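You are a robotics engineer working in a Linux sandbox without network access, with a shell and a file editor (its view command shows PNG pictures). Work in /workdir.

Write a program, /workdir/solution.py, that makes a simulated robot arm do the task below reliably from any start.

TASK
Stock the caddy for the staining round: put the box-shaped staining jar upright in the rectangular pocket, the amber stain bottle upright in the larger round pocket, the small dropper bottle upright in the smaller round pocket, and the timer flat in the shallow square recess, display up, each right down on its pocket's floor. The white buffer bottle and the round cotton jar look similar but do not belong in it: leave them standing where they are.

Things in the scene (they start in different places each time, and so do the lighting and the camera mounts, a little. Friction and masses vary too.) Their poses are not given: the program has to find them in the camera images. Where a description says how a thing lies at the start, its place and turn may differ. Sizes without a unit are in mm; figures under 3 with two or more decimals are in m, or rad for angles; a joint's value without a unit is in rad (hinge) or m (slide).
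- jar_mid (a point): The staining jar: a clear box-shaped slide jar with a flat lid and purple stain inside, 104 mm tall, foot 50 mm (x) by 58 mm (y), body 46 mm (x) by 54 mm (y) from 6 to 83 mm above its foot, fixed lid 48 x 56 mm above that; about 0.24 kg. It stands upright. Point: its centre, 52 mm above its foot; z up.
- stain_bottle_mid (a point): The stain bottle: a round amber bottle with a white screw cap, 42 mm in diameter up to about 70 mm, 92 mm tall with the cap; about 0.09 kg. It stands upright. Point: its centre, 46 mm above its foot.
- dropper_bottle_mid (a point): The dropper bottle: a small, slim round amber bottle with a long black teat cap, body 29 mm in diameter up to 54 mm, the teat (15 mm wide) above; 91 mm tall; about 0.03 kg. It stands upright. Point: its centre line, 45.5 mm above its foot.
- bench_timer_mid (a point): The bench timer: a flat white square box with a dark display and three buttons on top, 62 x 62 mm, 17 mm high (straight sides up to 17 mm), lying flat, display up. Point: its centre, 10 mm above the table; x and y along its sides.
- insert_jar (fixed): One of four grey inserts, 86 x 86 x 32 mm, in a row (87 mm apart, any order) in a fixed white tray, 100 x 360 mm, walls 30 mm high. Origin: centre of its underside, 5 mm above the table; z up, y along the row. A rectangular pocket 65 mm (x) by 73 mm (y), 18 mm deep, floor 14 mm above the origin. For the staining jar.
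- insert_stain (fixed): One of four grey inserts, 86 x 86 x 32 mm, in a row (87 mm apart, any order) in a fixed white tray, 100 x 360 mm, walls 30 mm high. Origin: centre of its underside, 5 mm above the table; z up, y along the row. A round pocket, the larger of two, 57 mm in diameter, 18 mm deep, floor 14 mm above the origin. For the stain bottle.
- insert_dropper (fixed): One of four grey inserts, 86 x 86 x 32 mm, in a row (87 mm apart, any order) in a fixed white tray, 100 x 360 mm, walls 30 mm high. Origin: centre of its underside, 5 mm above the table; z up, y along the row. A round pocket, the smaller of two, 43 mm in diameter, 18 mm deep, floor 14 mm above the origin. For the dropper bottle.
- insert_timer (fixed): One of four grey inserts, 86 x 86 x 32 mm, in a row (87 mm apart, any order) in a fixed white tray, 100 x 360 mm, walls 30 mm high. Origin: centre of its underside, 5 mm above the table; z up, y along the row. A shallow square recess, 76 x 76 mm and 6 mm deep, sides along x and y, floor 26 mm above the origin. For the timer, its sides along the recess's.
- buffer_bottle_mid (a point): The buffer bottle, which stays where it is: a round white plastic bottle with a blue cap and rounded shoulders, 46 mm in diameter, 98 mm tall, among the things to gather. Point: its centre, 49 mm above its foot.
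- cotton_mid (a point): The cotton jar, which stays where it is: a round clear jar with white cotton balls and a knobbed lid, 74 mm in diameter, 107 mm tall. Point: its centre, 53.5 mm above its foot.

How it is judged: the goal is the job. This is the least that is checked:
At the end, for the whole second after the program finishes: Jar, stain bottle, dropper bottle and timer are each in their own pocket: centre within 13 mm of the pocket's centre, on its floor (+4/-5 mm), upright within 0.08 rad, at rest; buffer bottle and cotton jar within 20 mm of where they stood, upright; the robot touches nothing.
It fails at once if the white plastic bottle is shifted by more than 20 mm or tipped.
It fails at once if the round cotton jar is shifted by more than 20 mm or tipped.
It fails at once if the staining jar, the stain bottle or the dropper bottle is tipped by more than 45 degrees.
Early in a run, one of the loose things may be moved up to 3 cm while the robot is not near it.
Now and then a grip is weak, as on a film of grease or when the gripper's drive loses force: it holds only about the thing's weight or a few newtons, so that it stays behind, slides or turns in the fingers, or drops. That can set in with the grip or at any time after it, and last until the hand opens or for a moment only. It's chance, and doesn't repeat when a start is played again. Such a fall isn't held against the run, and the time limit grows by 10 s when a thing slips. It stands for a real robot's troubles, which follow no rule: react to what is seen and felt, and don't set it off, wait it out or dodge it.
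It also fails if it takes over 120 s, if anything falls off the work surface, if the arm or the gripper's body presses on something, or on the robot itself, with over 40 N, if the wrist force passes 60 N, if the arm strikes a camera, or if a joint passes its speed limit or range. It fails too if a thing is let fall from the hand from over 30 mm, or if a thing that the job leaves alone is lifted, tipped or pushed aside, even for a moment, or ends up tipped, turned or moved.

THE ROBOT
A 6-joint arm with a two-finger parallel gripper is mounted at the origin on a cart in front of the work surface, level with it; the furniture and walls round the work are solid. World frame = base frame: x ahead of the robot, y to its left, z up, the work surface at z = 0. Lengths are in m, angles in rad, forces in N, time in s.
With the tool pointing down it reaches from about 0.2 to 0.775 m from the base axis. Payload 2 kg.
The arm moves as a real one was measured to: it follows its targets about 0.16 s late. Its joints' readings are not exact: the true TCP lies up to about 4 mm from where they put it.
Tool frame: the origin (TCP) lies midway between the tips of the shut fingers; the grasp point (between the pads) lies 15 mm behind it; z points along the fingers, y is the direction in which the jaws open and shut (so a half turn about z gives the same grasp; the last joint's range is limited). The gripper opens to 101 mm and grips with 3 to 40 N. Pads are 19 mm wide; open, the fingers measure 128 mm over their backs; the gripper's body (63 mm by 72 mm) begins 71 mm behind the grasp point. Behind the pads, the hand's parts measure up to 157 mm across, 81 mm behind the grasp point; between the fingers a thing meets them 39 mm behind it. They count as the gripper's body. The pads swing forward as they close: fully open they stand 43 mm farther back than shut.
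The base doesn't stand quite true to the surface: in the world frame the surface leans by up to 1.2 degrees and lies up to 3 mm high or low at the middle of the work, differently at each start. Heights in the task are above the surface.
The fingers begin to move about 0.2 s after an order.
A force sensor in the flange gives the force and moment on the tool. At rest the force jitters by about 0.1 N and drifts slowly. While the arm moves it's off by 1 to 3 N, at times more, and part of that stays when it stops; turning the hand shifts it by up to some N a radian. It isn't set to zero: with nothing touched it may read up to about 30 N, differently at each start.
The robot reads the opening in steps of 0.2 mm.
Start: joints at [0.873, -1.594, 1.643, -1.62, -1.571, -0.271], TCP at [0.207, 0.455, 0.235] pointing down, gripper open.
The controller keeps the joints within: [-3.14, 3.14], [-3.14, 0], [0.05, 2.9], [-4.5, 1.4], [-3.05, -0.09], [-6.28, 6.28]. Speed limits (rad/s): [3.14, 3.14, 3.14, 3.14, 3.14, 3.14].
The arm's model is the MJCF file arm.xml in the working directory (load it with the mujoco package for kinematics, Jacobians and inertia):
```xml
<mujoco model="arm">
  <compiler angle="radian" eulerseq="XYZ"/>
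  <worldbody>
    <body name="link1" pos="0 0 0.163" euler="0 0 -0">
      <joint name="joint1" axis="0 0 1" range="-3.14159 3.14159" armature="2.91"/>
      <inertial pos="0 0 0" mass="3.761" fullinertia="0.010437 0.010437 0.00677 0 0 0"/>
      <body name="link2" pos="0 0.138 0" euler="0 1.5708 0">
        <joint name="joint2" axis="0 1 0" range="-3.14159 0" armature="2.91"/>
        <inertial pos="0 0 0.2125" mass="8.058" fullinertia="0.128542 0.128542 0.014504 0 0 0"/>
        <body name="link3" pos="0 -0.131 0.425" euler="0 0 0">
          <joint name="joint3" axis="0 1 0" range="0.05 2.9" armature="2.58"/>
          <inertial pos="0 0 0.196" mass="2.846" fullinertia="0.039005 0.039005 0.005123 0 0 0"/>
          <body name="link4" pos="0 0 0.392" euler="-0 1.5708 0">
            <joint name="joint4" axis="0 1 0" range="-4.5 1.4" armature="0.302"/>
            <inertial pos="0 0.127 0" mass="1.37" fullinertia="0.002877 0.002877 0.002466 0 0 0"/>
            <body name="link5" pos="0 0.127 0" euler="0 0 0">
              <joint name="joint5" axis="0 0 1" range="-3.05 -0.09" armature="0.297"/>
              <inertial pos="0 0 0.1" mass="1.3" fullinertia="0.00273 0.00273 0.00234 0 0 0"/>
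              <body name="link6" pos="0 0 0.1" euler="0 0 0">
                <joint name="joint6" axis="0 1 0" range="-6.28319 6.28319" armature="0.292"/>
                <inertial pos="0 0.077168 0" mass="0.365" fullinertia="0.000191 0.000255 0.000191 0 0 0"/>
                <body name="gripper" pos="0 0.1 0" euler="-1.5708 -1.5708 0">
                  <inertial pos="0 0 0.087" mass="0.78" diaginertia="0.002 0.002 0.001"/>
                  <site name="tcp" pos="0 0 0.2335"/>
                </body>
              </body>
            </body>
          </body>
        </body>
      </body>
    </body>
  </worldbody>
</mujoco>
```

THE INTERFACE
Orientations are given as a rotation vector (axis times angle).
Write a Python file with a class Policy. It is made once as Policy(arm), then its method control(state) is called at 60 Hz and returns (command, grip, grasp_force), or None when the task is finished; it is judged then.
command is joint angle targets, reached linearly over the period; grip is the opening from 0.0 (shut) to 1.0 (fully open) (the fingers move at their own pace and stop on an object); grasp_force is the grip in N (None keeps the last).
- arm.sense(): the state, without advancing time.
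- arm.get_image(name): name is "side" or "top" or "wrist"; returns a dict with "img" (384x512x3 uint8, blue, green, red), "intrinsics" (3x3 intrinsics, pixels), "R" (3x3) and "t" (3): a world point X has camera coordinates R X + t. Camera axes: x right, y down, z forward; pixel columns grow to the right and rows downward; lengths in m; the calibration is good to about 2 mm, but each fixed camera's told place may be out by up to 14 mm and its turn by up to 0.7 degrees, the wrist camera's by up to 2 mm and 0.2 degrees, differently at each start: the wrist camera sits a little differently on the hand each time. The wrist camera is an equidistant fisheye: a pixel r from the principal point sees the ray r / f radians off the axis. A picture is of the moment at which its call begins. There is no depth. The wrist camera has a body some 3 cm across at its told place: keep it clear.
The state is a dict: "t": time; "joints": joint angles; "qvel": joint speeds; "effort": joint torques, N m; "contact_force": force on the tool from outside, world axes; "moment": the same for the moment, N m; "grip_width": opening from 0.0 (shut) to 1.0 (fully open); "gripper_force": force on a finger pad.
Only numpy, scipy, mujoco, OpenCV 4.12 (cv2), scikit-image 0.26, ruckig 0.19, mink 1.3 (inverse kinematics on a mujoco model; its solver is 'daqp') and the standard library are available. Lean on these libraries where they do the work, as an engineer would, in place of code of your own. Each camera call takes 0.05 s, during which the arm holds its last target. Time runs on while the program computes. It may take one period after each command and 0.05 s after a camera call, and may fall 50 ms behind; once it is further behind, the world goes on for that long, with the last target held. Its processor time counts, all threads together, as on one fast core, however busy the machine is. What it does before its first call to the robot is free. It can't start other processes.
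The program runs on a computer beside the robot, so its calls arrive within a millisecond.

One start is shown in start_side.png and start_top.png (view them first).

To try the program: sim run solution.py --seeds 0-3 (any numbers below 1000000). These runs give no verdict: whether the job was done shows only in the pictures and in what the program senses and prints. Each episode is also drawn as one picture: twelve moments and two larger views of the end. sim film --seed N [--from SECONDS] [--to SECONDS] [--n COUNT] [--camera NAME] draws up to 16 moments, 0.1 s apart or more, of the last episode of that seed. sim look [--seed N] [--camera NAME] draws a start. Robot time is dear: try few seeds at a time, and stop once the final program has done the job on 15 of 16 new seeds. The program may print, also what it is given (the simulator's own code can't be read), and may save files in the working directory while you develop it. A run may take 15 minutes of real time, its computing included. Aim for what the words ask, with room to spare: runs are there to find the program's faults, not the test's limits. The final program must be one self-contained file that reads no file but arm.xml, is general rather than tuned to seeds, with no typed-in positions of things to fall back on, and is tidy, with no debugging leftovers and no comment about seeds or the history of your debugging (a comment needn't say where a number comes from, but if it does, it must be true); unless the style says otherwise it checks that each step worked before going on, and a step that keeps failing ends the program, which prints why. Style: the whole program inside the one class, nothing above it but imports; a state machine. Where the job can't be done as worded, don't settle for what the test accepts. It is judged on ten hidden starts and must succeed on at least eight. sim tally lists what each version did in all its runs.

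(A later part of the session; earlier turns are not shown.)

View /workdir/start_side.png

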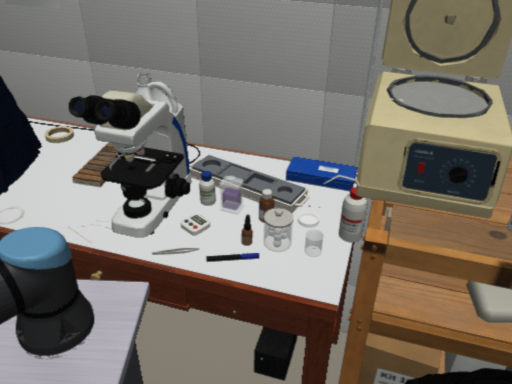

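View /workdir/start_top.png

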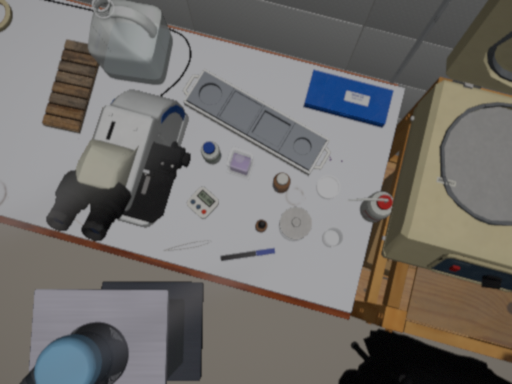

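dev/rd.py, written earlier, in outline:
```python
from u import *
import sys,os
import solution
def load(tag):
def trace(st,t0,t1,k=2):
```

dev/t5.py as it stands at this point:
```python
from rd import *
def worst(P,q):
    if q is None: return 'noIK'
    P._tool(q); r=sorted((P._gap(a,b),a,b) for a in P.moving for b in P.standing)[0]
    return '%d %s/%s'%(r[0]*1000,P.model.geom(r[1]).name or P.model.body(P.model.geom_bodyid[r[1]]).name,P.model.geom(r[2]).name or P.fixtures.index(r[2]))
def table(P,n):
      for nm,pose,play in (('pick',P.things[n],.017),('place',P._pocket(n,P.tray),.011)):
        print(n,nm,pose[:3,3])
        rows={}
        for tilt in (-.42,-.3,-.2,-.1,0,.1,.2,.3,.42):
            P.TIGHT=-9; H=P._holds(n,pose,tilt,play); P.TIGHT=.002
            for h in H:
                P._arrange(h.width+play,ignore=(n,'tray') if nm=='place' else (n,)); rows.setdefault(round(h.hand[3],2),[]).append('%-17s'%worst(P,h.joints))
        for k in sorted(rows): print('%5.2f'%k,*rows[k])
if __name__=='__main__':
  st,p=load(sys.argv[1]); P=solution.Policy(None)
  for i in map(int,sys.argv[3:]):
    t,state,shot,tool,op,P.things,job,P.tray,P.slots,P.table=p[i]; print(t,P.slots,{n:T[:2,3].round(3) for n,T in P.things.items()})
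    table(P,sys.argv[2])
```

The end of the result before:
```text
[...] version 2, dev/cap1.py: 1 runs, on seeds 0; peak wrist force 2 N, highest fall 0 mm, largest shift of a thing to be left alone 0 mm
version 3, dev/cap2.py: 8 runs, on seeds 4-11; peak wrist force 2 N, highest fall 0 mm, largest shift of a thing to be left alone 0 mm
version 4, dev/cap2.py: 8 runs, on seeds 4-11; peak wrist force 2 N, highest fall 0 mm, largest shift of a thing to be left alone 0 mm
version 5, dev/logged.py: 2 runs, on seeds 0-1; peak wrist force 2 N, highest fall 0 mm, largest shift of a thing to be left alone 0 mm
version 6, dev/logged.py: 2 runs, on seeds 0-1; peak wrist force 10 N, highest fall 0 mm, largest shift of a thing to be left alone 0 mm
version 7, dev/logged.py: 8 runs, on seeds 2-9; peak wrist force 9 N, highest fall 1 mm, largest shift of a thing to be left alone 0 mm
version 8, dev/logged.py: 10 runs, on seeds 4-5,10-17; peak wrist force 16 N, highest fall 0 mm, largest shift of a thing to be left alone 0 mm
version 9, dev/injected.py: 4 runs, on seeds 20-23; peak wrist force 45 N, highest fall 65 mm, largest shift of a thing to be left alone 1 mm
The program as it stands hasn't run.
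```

```bash
cd /workdir; cat -n solution.py | sed -n '700,776p;995,1040p'; cd dev; export OMP_NUM_THREADS=1; python -c "
from rd import *
st,p=load('0139')
for i,x in enumerate(p): print(i,x[0],x[1],x[6] and x[6]['name'],{n:T[:2,3].round(3).tolist() for n,T in x[5].items()})
montage(p,lambda t,s:s=='survey' or t>p[-3][0],'m',1,3)
"
```

```text
   700	        self.parts = {
   701	            "timer": [("dark", grid((-22, 22), (-22, 0), (18,)))] + [("dark", ring(6.2, 18.5, 16, x, 16)) for x in (-18, 0, 18)],
   702	            "jar": [("purple", grid((-17, 17), (-21, 21), (9, 57.5)))],
   703	            "stain": [("any", turned((19, 0), (21, 3), (21, 60.5), (13, 76))), ("any", turned((13, 76), (13, 90.5))),
   704	                      ("any", ring(13.2, 92))],
   705	            "dropper": [("any", turned((12.5, 0), (14.2, 2), (14.2, 39.5), (9.5, 51))),
   706	                        ("dark", turned((9.5, 51), (9.5, 56), (4.8, 88), (3.8, 90.5)))],
   707	            "buffer": [("any", turned((20.5, 0), (22.7, 3), (22.7, 65), (14, 81))), ("any", turned((14, 81), (14, 98)))],
   708	            "cotton": [("any", turned((37, 89), (37, 90.5))), ("any", turned((9.5, 97), (9.5, 106)))],
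   709	            "tray": [("dark", grid((-43, 43), (-173.5, 173.5), (31, 37)))],
   710	        }
   711	        row = range(-165, 166, 55)
   712	        self.marks = {
   713	            "timer": [("red", grid((-18,), (16,), (19,))), ("dark", grid((0, 18), (16,), (19,))),
   714	                      ("bright", grid((-16, 0, 16), (5,), (18,))), ("dark", grid((-15, 0, 15), (-17, -5), (18,)))],
   715	            "jar": [("purple", grid((0,), (0,), (30,))), ("purple", grid((-14, 14), (-18, 18), (13, 53)))],
   716	            "stain": [("amber", ring(17, 62, 8)), ("bright", ring(8, 92, 6)), ("amber", ring(19, 56, 12))],
   717	            "dropper": [("black", grid((0,), (0,), (62, 72, 84))), ("amber", ring(12.5, 41, 12)), ("not black", ring(13, 90, 8))],
   718	            "buffer": [("blue", ring(9, 98, 6)), ("not blue", ring(21, 98, 8)), ("grey", ring(20, 40, 8))],
   719	            "cotton": [("rim", ring(37, 90, 12)), ("rim", ring(10, 106, 8)), ("not dark", ring(26, 93, 8)), ("not rim", ring(26, 93, 12))],
   720	            "tray": [("grey", grid((0,), (-168, 168), (37,))), ("bright", grid((-35, 35), (-190, 190), (37,))),
   721	                     ("grey", grid((-37, 37), row, (37,))), ("bright", grid((-62, 62), row, (37,)))],
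   722	        }
   723	
   724	    def _rim(self, name, slot):
   725	        outline = 500 * np.array(self.POCKETS[name][0])
   726	        y, z = 1000 * (slot - 1.5) * self.INSERT_PITCH, 1000 * self.INSERT_TOP
   727	        if len(outline) == 1:
   728	            return "dark", self._ring(outline[0], z, 32, 0, y)
   729	        return "dark", self._grid((-outline[0], outline[0]), (y - outline[1], y + outline[1]), (z,))
   730	
   731	    def _look(self):
   732	        """Lets the arm come to rest and takes a picture."""
   733	        for _ in range(45):
   734	            yield
   735	            if np.abs(self.sensed["joints"] - self.joints).max() < 0.001:
   736	                break
   737	        return self._make_view(self.arm.get_image("wrist"), self._tool(self.sensed["joints"]), self._width())
   738	
   739	    def _make_view(self, shot, tool, opening):
   740	        """A picture with the hand masked out, and its colours relative to the white of the bench."""
   741	        view = SimpleNamespace(R=shot["R"], t=shot["t"], K=shot["intrinsics"], tool=tool)
   742	        seen = np.zeros(shot["img"].shape[:2], np.uint8)
   743	        seen[1:-1, 1:-1] = 1
   744	        corners = self._grid(*[(-1000, 1000)] * 3)
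   745	        palm = self._pose((0, 0, -0.128)), (0.019, 0.036, 0.030)
   746	        for pose, half in [palm] + self._hand_boxes(opening)[1:]:
   747	            outline = self._project(view, self._apply(tool @ pose, corners * half))
   748	            cv2.fillConvexPoly(seen, cv2.convexHull(outline.astype(np.int32)), 0)
   749	        view.seen = cv2.erode(seen, np.ones((5, 5), np.uint8))
   750	
   751	        image = cv2.GaussianBlur(shot["img"].astype(np.float32), (0, 0), 0.7)
   752	        sample = image[::6, ::6].reshape(-1, 3)
   753	        order = np.argsort(sample.sum(axis=1))
   754	        image /= sample[order[int(0.82 * len(order)):int(0.95 * len(order))]].mean(axis=0)
   755	        blue, green, red = cv2.split(image)
   756	        light = (blue + green + red) / 3
   757	        purple = (np.minimum(red, blue) + blue) / 2 - green
   758	        warmth = (red - blue) / (red + blue + 0.1)
   759	        slope = cv2.magnitude(cv2.Sobel(light, cv2.CV_32F, 1, 0), cv2.Sobel(light, cv2.CV_32F, 0, 1)) / 8
   760	
   761	        def ramp(value, zero, one):
   762	            return np.clip((value - zero) / (one - zero), 0, 1)
   763	
   764	        view.channels = {"any": image, "dark": -light, "purple": 4 * purple}
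   765	        view.colours = {
   766	            "purple": ramp(purple, 0.022, 0.05) * ramp(red - green, 0.003, 0.018),
   767	            "amber": ramp(warmth, 0.06, 0.14) * ramp(light, 0.7, 0.6),
   768	            "red": ramp(red - green, 0.2, 0.35) * ramp(green - blue, 0.2, 0.1),
   769	            "blue": ramp(-warmth, 0.12, 0.25),
   770	            "black": ramp(light, 0.42, 0.3) * ramp(np.abs(red - blue), 0.08, 0.04),
   771	            "dark": ramp(light, 0.8, 0.65),
   772	            "bright": ramp(light, 0.72, 0.85),
   773	            "grey": ramp(light, 0.92, 0.84) * ramp(np.abs(warmth), 0.16, 0.1) * ramp(light, 0.12, 0.2),
   774	            "rim": ramp(cv2.dilate(slope, np.ones((3, 3), np.uint8)), 0.005, 0.015),
   775	        }
   776	        return view
   995	                self._say(f"the {name} is in its pocket, {1000 * off_centre:.1f} mm off centre")
   996	
   997	    def _update_held(self, view):
   998	        """Measures how the thing sits in the fingers. Returns how far its foot has moved there.
   999	
  1000	        It can have slid down and turned about the pads; either is believed only if it fits better."""
  1001	        def agreement(pose):
  1002	            points, normals, found, weight = self._match_edges(parts, pose, view, 3)
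  1003	            miss = ((self._project(view, self._apply(pose, points)) - found) * normals).sum(axis=1)
  1004	            return np.sum(weight * np.exp(-(miss / 2) ** 2)) / (len(miss) + 10)
  1005	
  1006	        job, parts = self.job, self.parts[self.job.name]
  1007	        pads = view.tool @ self._pose((0, 0, -0.012 - self._pad_setback(job.width)))
  1008	        slides = np.arange(-0.003, self.SIZES[job.name][1] - self.GRIPS[job.name][1], 0.003)
  1009	        expected = view.tool @ job.held
  1010	        slid = self._spread([expected], np.outer(slides, (0, 0, -1)))
  1011	        turned = np.concatenate([pads @ self._pose(pitch=turn) @ np.linalg.inv(pads) @ slid
  1012	                                 for turn in np.outer((-1, 1), np.arange(0.12, 0.61, 0.06)).ravel()])
  1013	        best, best_support = None, 0.6
  1014	        for poses, handicap in (([expected], 0.0), (slid, 0.03), (turned, 0.12)):
  1015	            for guess in sorted(poses, key=agreement)[-3:]:
  1016	                pose, support = self._fit(parts, guess, [view], (0.001, 0.001, 0.002, 0.01, 0.01, 0.02), (4, 2.5, 2))
  1017	                if support - handicap > best_support:
  1018	                    best, best_support = pose, support - handicap
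  1019	            if best_support > 0.88:
  1020	                break
  1021	        if best is None:
  1022	            return 0.0
  1023	        before, job.held = job.held, np.linalg.inv(view.tool) @ best
  1024	        return np.linalg.norm((job.held - before)[:3, 3])
0 3.9333 survey None {}
1 5.05 survey None {}
2 6.6 survey None {}
3 9.6 approach stain {'timer': [0.439, -0.282], 'jar': [0.333, -0.307], 'stain': [0.421, -0.384], 'dropper': [0.33, -0.41], 'buffer': [0.523, -0.265], 'cotton': [0.186, -0.467]}
4 10.85 approach stain {'timer': [0.46, -0.282], 'jar': [0.332, -0.306], 'stain': [0.421, -0.383], 'dropper': [0.33, -0.409], 'buffer': [0.523, -0.265], 'cotton': [0.187, -0.467]}
5 13.8417 lift stain {'timer': [0.46, -0.282], 'jar': [0.332, -0.306], 'stain': [0.421, -0.383], 'dropper': [0.33, -0.409], 'buffer': [0.523, -0.265], 'cotton': [0.187, -0.467]}
6 15.5917 regain stain {'timer': [0.46, -0.282], 'jar': [0.332, -0.306], 'stain': [0.554, -0.359], 'dropper': [0.33, -0.409], 'buffer': [0.523, -0.265], 'cotton': [0.187, -0.467]}
7 17.1917 seat stain {'timer': [0.46, -0.282], 'jar': [0.332, -0.306], 'stain': [0.554, -0.359], 'dropper': [0.33, -0.409], 'buffer': [0.523, -0.265], 'cotton': [0.187, -0.467]}
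8 18.575 regain stain {'timer': [0.46, -0.282], 'jar': [0.332, -0.306], 'stain': [0.649, -0.266], 'dropper': [0.33, -0.409], 'buffer': [0.523, -0.265], 'cotton': [0.187, -0.467]}
9 19.35 seat stain {'timer': [0.46, -0.282], 'jar': [0.332, -0.306], 'stain': [0.649, -0.266], 'dropper': [0.33, -0.409], 'buffer': [0.523, -0.265], 'cotton': [0.187, -0.467]}
10 20.6667 regain stain {'timer': [0.46, -0.282], 'jar': [0.332, -0.306], 'stain': [0.649, -0.266], 'dropper': [0.33, -0.409], 'buffer': [0.523, -0.265], 'cotton': [0.187, -0.467]}
11 21.4417 seat stain {'timer': [0.46, -0.282], 'jar': [0.332, -0.306], 'stain': [0.649, -0.266], 'dropper': [0.33, -0.409], 'buffer': [0.523, -0.265], 'cotton': [0.187, -0.467]}
12 22.7583 regain stain {'timer': [0.46, -0.282], 'jar': [0.332, -0.306], 'stain': [0.649, -0.266], 'dropper': [0.33, -0.409], 'buffer': [0.523, -0.265], 'cotton': [0.187, -0.467]}
13 24.5583 release stain {'timer': [0.46, -0.282], 'jar': [0.332, -0.306], 'stain': [0.649, -0.266], 'dropper': [0.33, -0.409], 'buffer': [0.523, -0.265], 'cotton': [0.187, -0.467]}
14 26.475 approach dropper {'timer': [0.46, -0.282], 'jar': [0.332, -0.306], 'stain': [0.647, -0.262], 'dropper': [0.33, -0.409], 'buffer': [0.523, -0.265], 'cotton': [0.187, -0.467]}
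15 29.325 lift dropper {'timer': [0.459, -0.282], 'jar': [0.332, -0.306], 'stain': [0.647, -0.262], 'dropper': [0.33, -0.409], 'buffer': [0.523, -0.265], 'cotton': [0.187, -0.466]}
16 31.1917 seat dropper {'timer': [0.459, -0.282], 'jar': [0.332, -0.306], 'stain': [0.647, -0.262], 'dropper': [0.33, -0.409], 'buffer': [0.523, -0.265], 'cotton': [0.187, -0.466]}
17 34.7417 release dropper {'timer': [0.459, -0.282], 'jar': [0.332, -0.306], 'stain': [0.647, -0.262], 'dropper': [0.548, -0.408], 'buffer': [0.523, -0.265], 'cotton': [0.187, -0.466]}
18 36.2333 approach jar {'timer': [0.459, -0.282], 'jar': [0.332, -0.306], 'stain': [0.647, -0.262], 'dropper': [0.549, -0.408], 'buffer': [0.523, -0.265], 'cotton': [0.187, -0.466]}
19 38.95 lift jar {'timer': [0.459, -0.282], 'jar': [0.333, -0.305], 'stain': [0.647, -0.262], 'dropper': [0.549, -0.408], 'buffer': [0.523, -0.265], 'cotton': [0.187, -0.465]}
20 41.2833 seat jar {'timer': [0.459, -0.282], 'jar': [0.333, -0.305], 'stain': [0.647, -0.262], 'dropper': [0.549, -0.408], 'buffer': [0.523, -0.265], 'cotton': [0.187, -0.465]}
21 44.7 release jar {'timer': [0.459, -0.282], 'jar': [0.598, -0.337], 'stain': [0.647, -0.262], 'dropper': [0.549, -0.408], 'buffer': [0.523, -0.265], 'cotton': [0.187, -0.465]}
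```

View /workdir/pics/m.png

```bash
cd /workdir/dev; export OMP_NUM_THREADS=1; python t5.py 0139 timer 21; python -c "
from rd import *
import glob
P=solution.Policy(None)
B=P._pose(yaw=P.BENCH_YAW)
for f in sorted(glob.glob('/workdir/data/r_*')):
    st,p=load(f[-8:-4])
    if len(p)<4: continue
    x=[q for q in p if q[5] and len(q[5])>=5]
    if not x: continue
    x=x[0]
    print(f[-8:-4],*['%s %4d %4d'%(n[:3],*(1000*(np.linalg.inv(B)@T)[:2,3])) for n,T in x[5].items()],'tyaw %.2f'%P._yaw(np.linalg.inv(B)@x[5]['timer']),'tray',(1000*(np.linalg.inv(B)@x[7])[:2,3]).round(),'%.2f'%P._yaw(np.linalg.inv(B)@x[7]))
"
```

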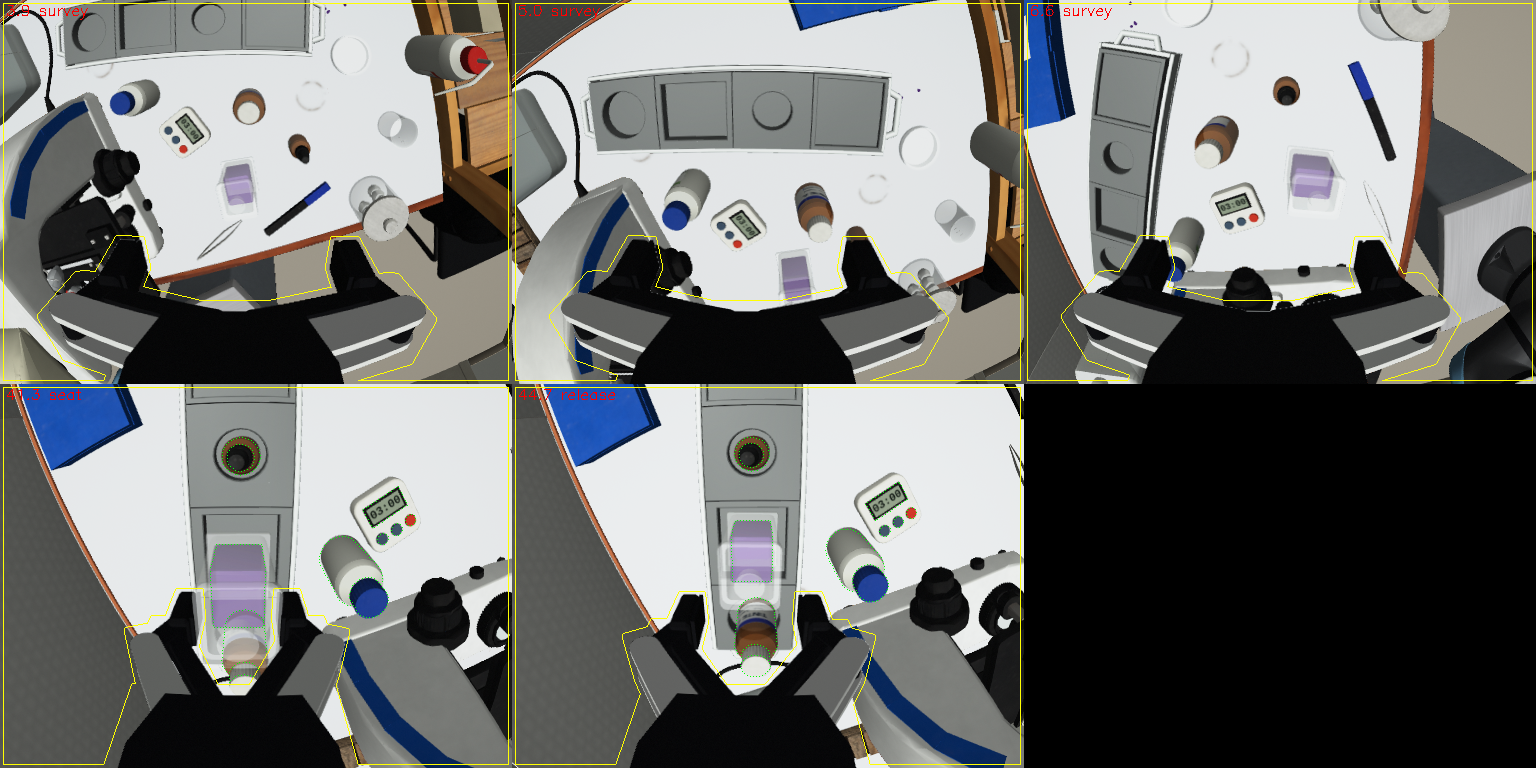

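```text
44.7 {'timer': np.int64(0), 'jar': np.int64(2), 'stain': np.int64(3), 'dropper': np.int64(1)} {'timer': array([ 0.459, -0.282]), 'jar': array([ 0.598, -0.337]), 'stain': array([ 0.647, -0.262]), 'dropper': array([ 0.549, -0.408]), 'buffer': array([ 0.523, -0.265]), 'cotton': array([ 0.187, -0.465])}
timer pick [ 0.4592 -0.2817  0.0007]
-4.68 -7 hand4/buffer   -8 hand4/buffer   -10 hand6/buffer  -16 hand6/buffer  -22 hand6/buffer  -28 hand6/buffer  -41 link5/4       -55 link5/4       -74 link5/4      
-3.11 -28 hand0/buffer  -17 hand0/buffer  -9 hand6/2        -7 hand6/2        -6 hand6/2        -4 hand6/2        -2 hand6/2        0 hand6/2         1 hand6/2        
-1.54 -74 link5/4       -55 link5/4       -41 link5/4       -28 hand3/buffer  -22 hand3/buffer  -16 hand3/buffer  -10 hand3/buffer  -8 hand1/buffer   -7 hand1/buffer  
 0.03 1 hand3/2         0 hand3/2         -2 hand3/2        -4 hand3/2        -6 hand3/2        -7 hand3/2        -9 hand3/2        -17 hand0/buffer  -28 hand0/buffer 
timer place [ 0.4999 -0.4807  0.0335]
-3.75 -48 link2/11      -48 link2/11      -26 link2/11      -5 link2/11       5 hand6/dropper   5 hand6/dropper   5 hand6/dropper   6 hand6/dropper   8 hand6/dropper  
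-2.18 8 hand0/dropper   11 link2/12       13 link2/12       14 link2/12       11 link2/11       -3 gripper/8      -12 gripper/8     -16 gripper/8     -21 gripper/8    
-0.60 8 hand3/dropper   6 hand3/dropper   5 hand3/dropper   5 hand3/dropper   5 hand3/dropper   -5 link2/11       -26 link2/11      -48 link2/11      -48 link2/11     
 0.97 -3 link2/11       -1 link2/11       2 link2/11        6 link2/11        11 link2/11       14 link2/12       13 link2/12       11 link2/12       8 hand0/dropper  
0139 tim  496 -159 jar  400 -211 sta  505 -263 dro  424 -311 buf  573 -121 cot  300 -403 tyaw 0.28 tray [ 651. -213.] -0.34
0971 tim  388 -235 jar  474 -327 sta  431 -132 dro  483 -195 buf  552 -138 cot  320 -483 tyaw 3.04 tray [ 636. -219.] -0.35
1154 tim  492 -305 jar  413 -268 sta  523 -218 dro  395 -165 buf  527 -121 cot  408 -364 tyaw 1.68 tray [ 658. -218.] -0.33
1364 tim  498 -279 jar  517 -204 sta  415 -191 dro  375 -258 buf  540 -129 cot  407 -352 tyaw -1.48 tray [ 639. -227.] -0.27
1d2d tim  416 -139 jar  391 -268 sta  510 -302 dro  506 -215 buf  545 -153 cot  434 -356 tyaw -0.99 tray [ 649. -222.] -0.35
22d8 tim  500 -311 jar  497 -206 sta  418 -251 dro  417 -121 buf  532 -131 cot  412 -361 tyaw 1.85 tray [ 643. -203.] -0.22
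2589 tim  421 -131 jar  525 -210 dro  354 -231 buf  539 -124 cot  449 -351 tyaw -1.51 tray [ 644. -209.] -0.35
3358 tim  432 -179 jar  499 -237 sta  397 -271 dro  468 -345 buf  556 -106 cot  316 -402 tyaw 1.12 tray [ 651. -204.] -0.32
376d tim  393 -266 jar  458 -179 sta  475 -259 dro  562 -194 buf  549 -125 cot  427 -363 tyaw -1.16 tray [ 654. -222.] -0.25
4c90 tim  401 -292 jar  483 -337 sta  397 -195 dro  495 -136 buf  501 -232 cot  301 -493 tyaw 1.82 tray [ 638. -204.] -0.25
6245 tim  487 -300 jar  534 -211 sta  377 -227 dro  429 -123 buf  559 -131 cot  397 -358 tyaw 1.68 tray [ 652. -219.] -0.24
6558 tim  441 -234 jar  445 -147 sta  499 -300 dro  553 -206 buf  571 -138 cot  428 -348 tyaw -0.99 tray [ 654. -214.] -0.34
6c1b tim  557 -125 jar  411 -248 sta  493 -327 dro  495 -191 buf  413 -156 cot  400 -370 tyaw -0.44 tray [ 647. -221.] -0.31
7310 tim  391 -251 jar  526 -180 sta  489 -255 dro  433 -168 buf  552  -93 cot  431 -361 tyaw -0.78 tray [ 638. -209.] -0.33
7c87 tim  441 -234 jar  445 -147 sta  498 -300 dro  553 -206 buf  571 -138 cot  428 -348 tyaw -0.99 tray [ 654. -214.] -0.34
7e8b tim  514 -220 jar  489 -304 sta  390 -244 dro  411 -156 buf  521 -123 cot  423 -368 tyaw 1.72 tray [ 653. -216.] -0.32
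93fe tim  524 -208 jar  495 -305 sta  379 -221 dro  407 -160 buf  523 -123 cot  414 -350 tyaw 1.59 tray [ 644. -226.] -0.26
b21f tim  514 -220 jar  489 -304 sta  391 -244 dro  411 -156 buf  521 -123 cot  423 -368 tyaw 1.72 tray [ 653. -216.] -0.32
b869 tim  494 -300 jar  399 -136 sta  413 -260 dro  500 -187 buf  537 -129 cot  405 -352 tyaw 1.54 tray [ 644. -204.] -0.32
c91e tim  497 -297 jar  391 -264 sta  408 -144 dro  489 -212 buf  554 -119 cot  435 -369 tyaw 2.53 tray [ 641. -220.] -0.28
d50b tim  519 -220 jar  387 -212 sta  447 -155 dro  518 -308 buf  551 -125 cot  397 -355 tyaw 1.16 tray [ 656. -226.] -0.31
dacc tim  430 -164 sta  530 -211 dro  488 -323 buf  531 -125 cot  416 -352 tyaw -0.99 tray [ 654. -217.] -0.31
ec18 tim  421 -254 jar  425 -167 sta  519 -245 dro  492 -277 buf  534 -123 cot  412 -356 tyaw 1.56 tray [ 640. -221.] -0.35
efa0 tim  515 -312 jar  407 -155 sta  503 -147 dro  457 -214 buf  572 -116 cot  414 -355 tyaw 1.83 tray [ 658. -212.] -0.34
```

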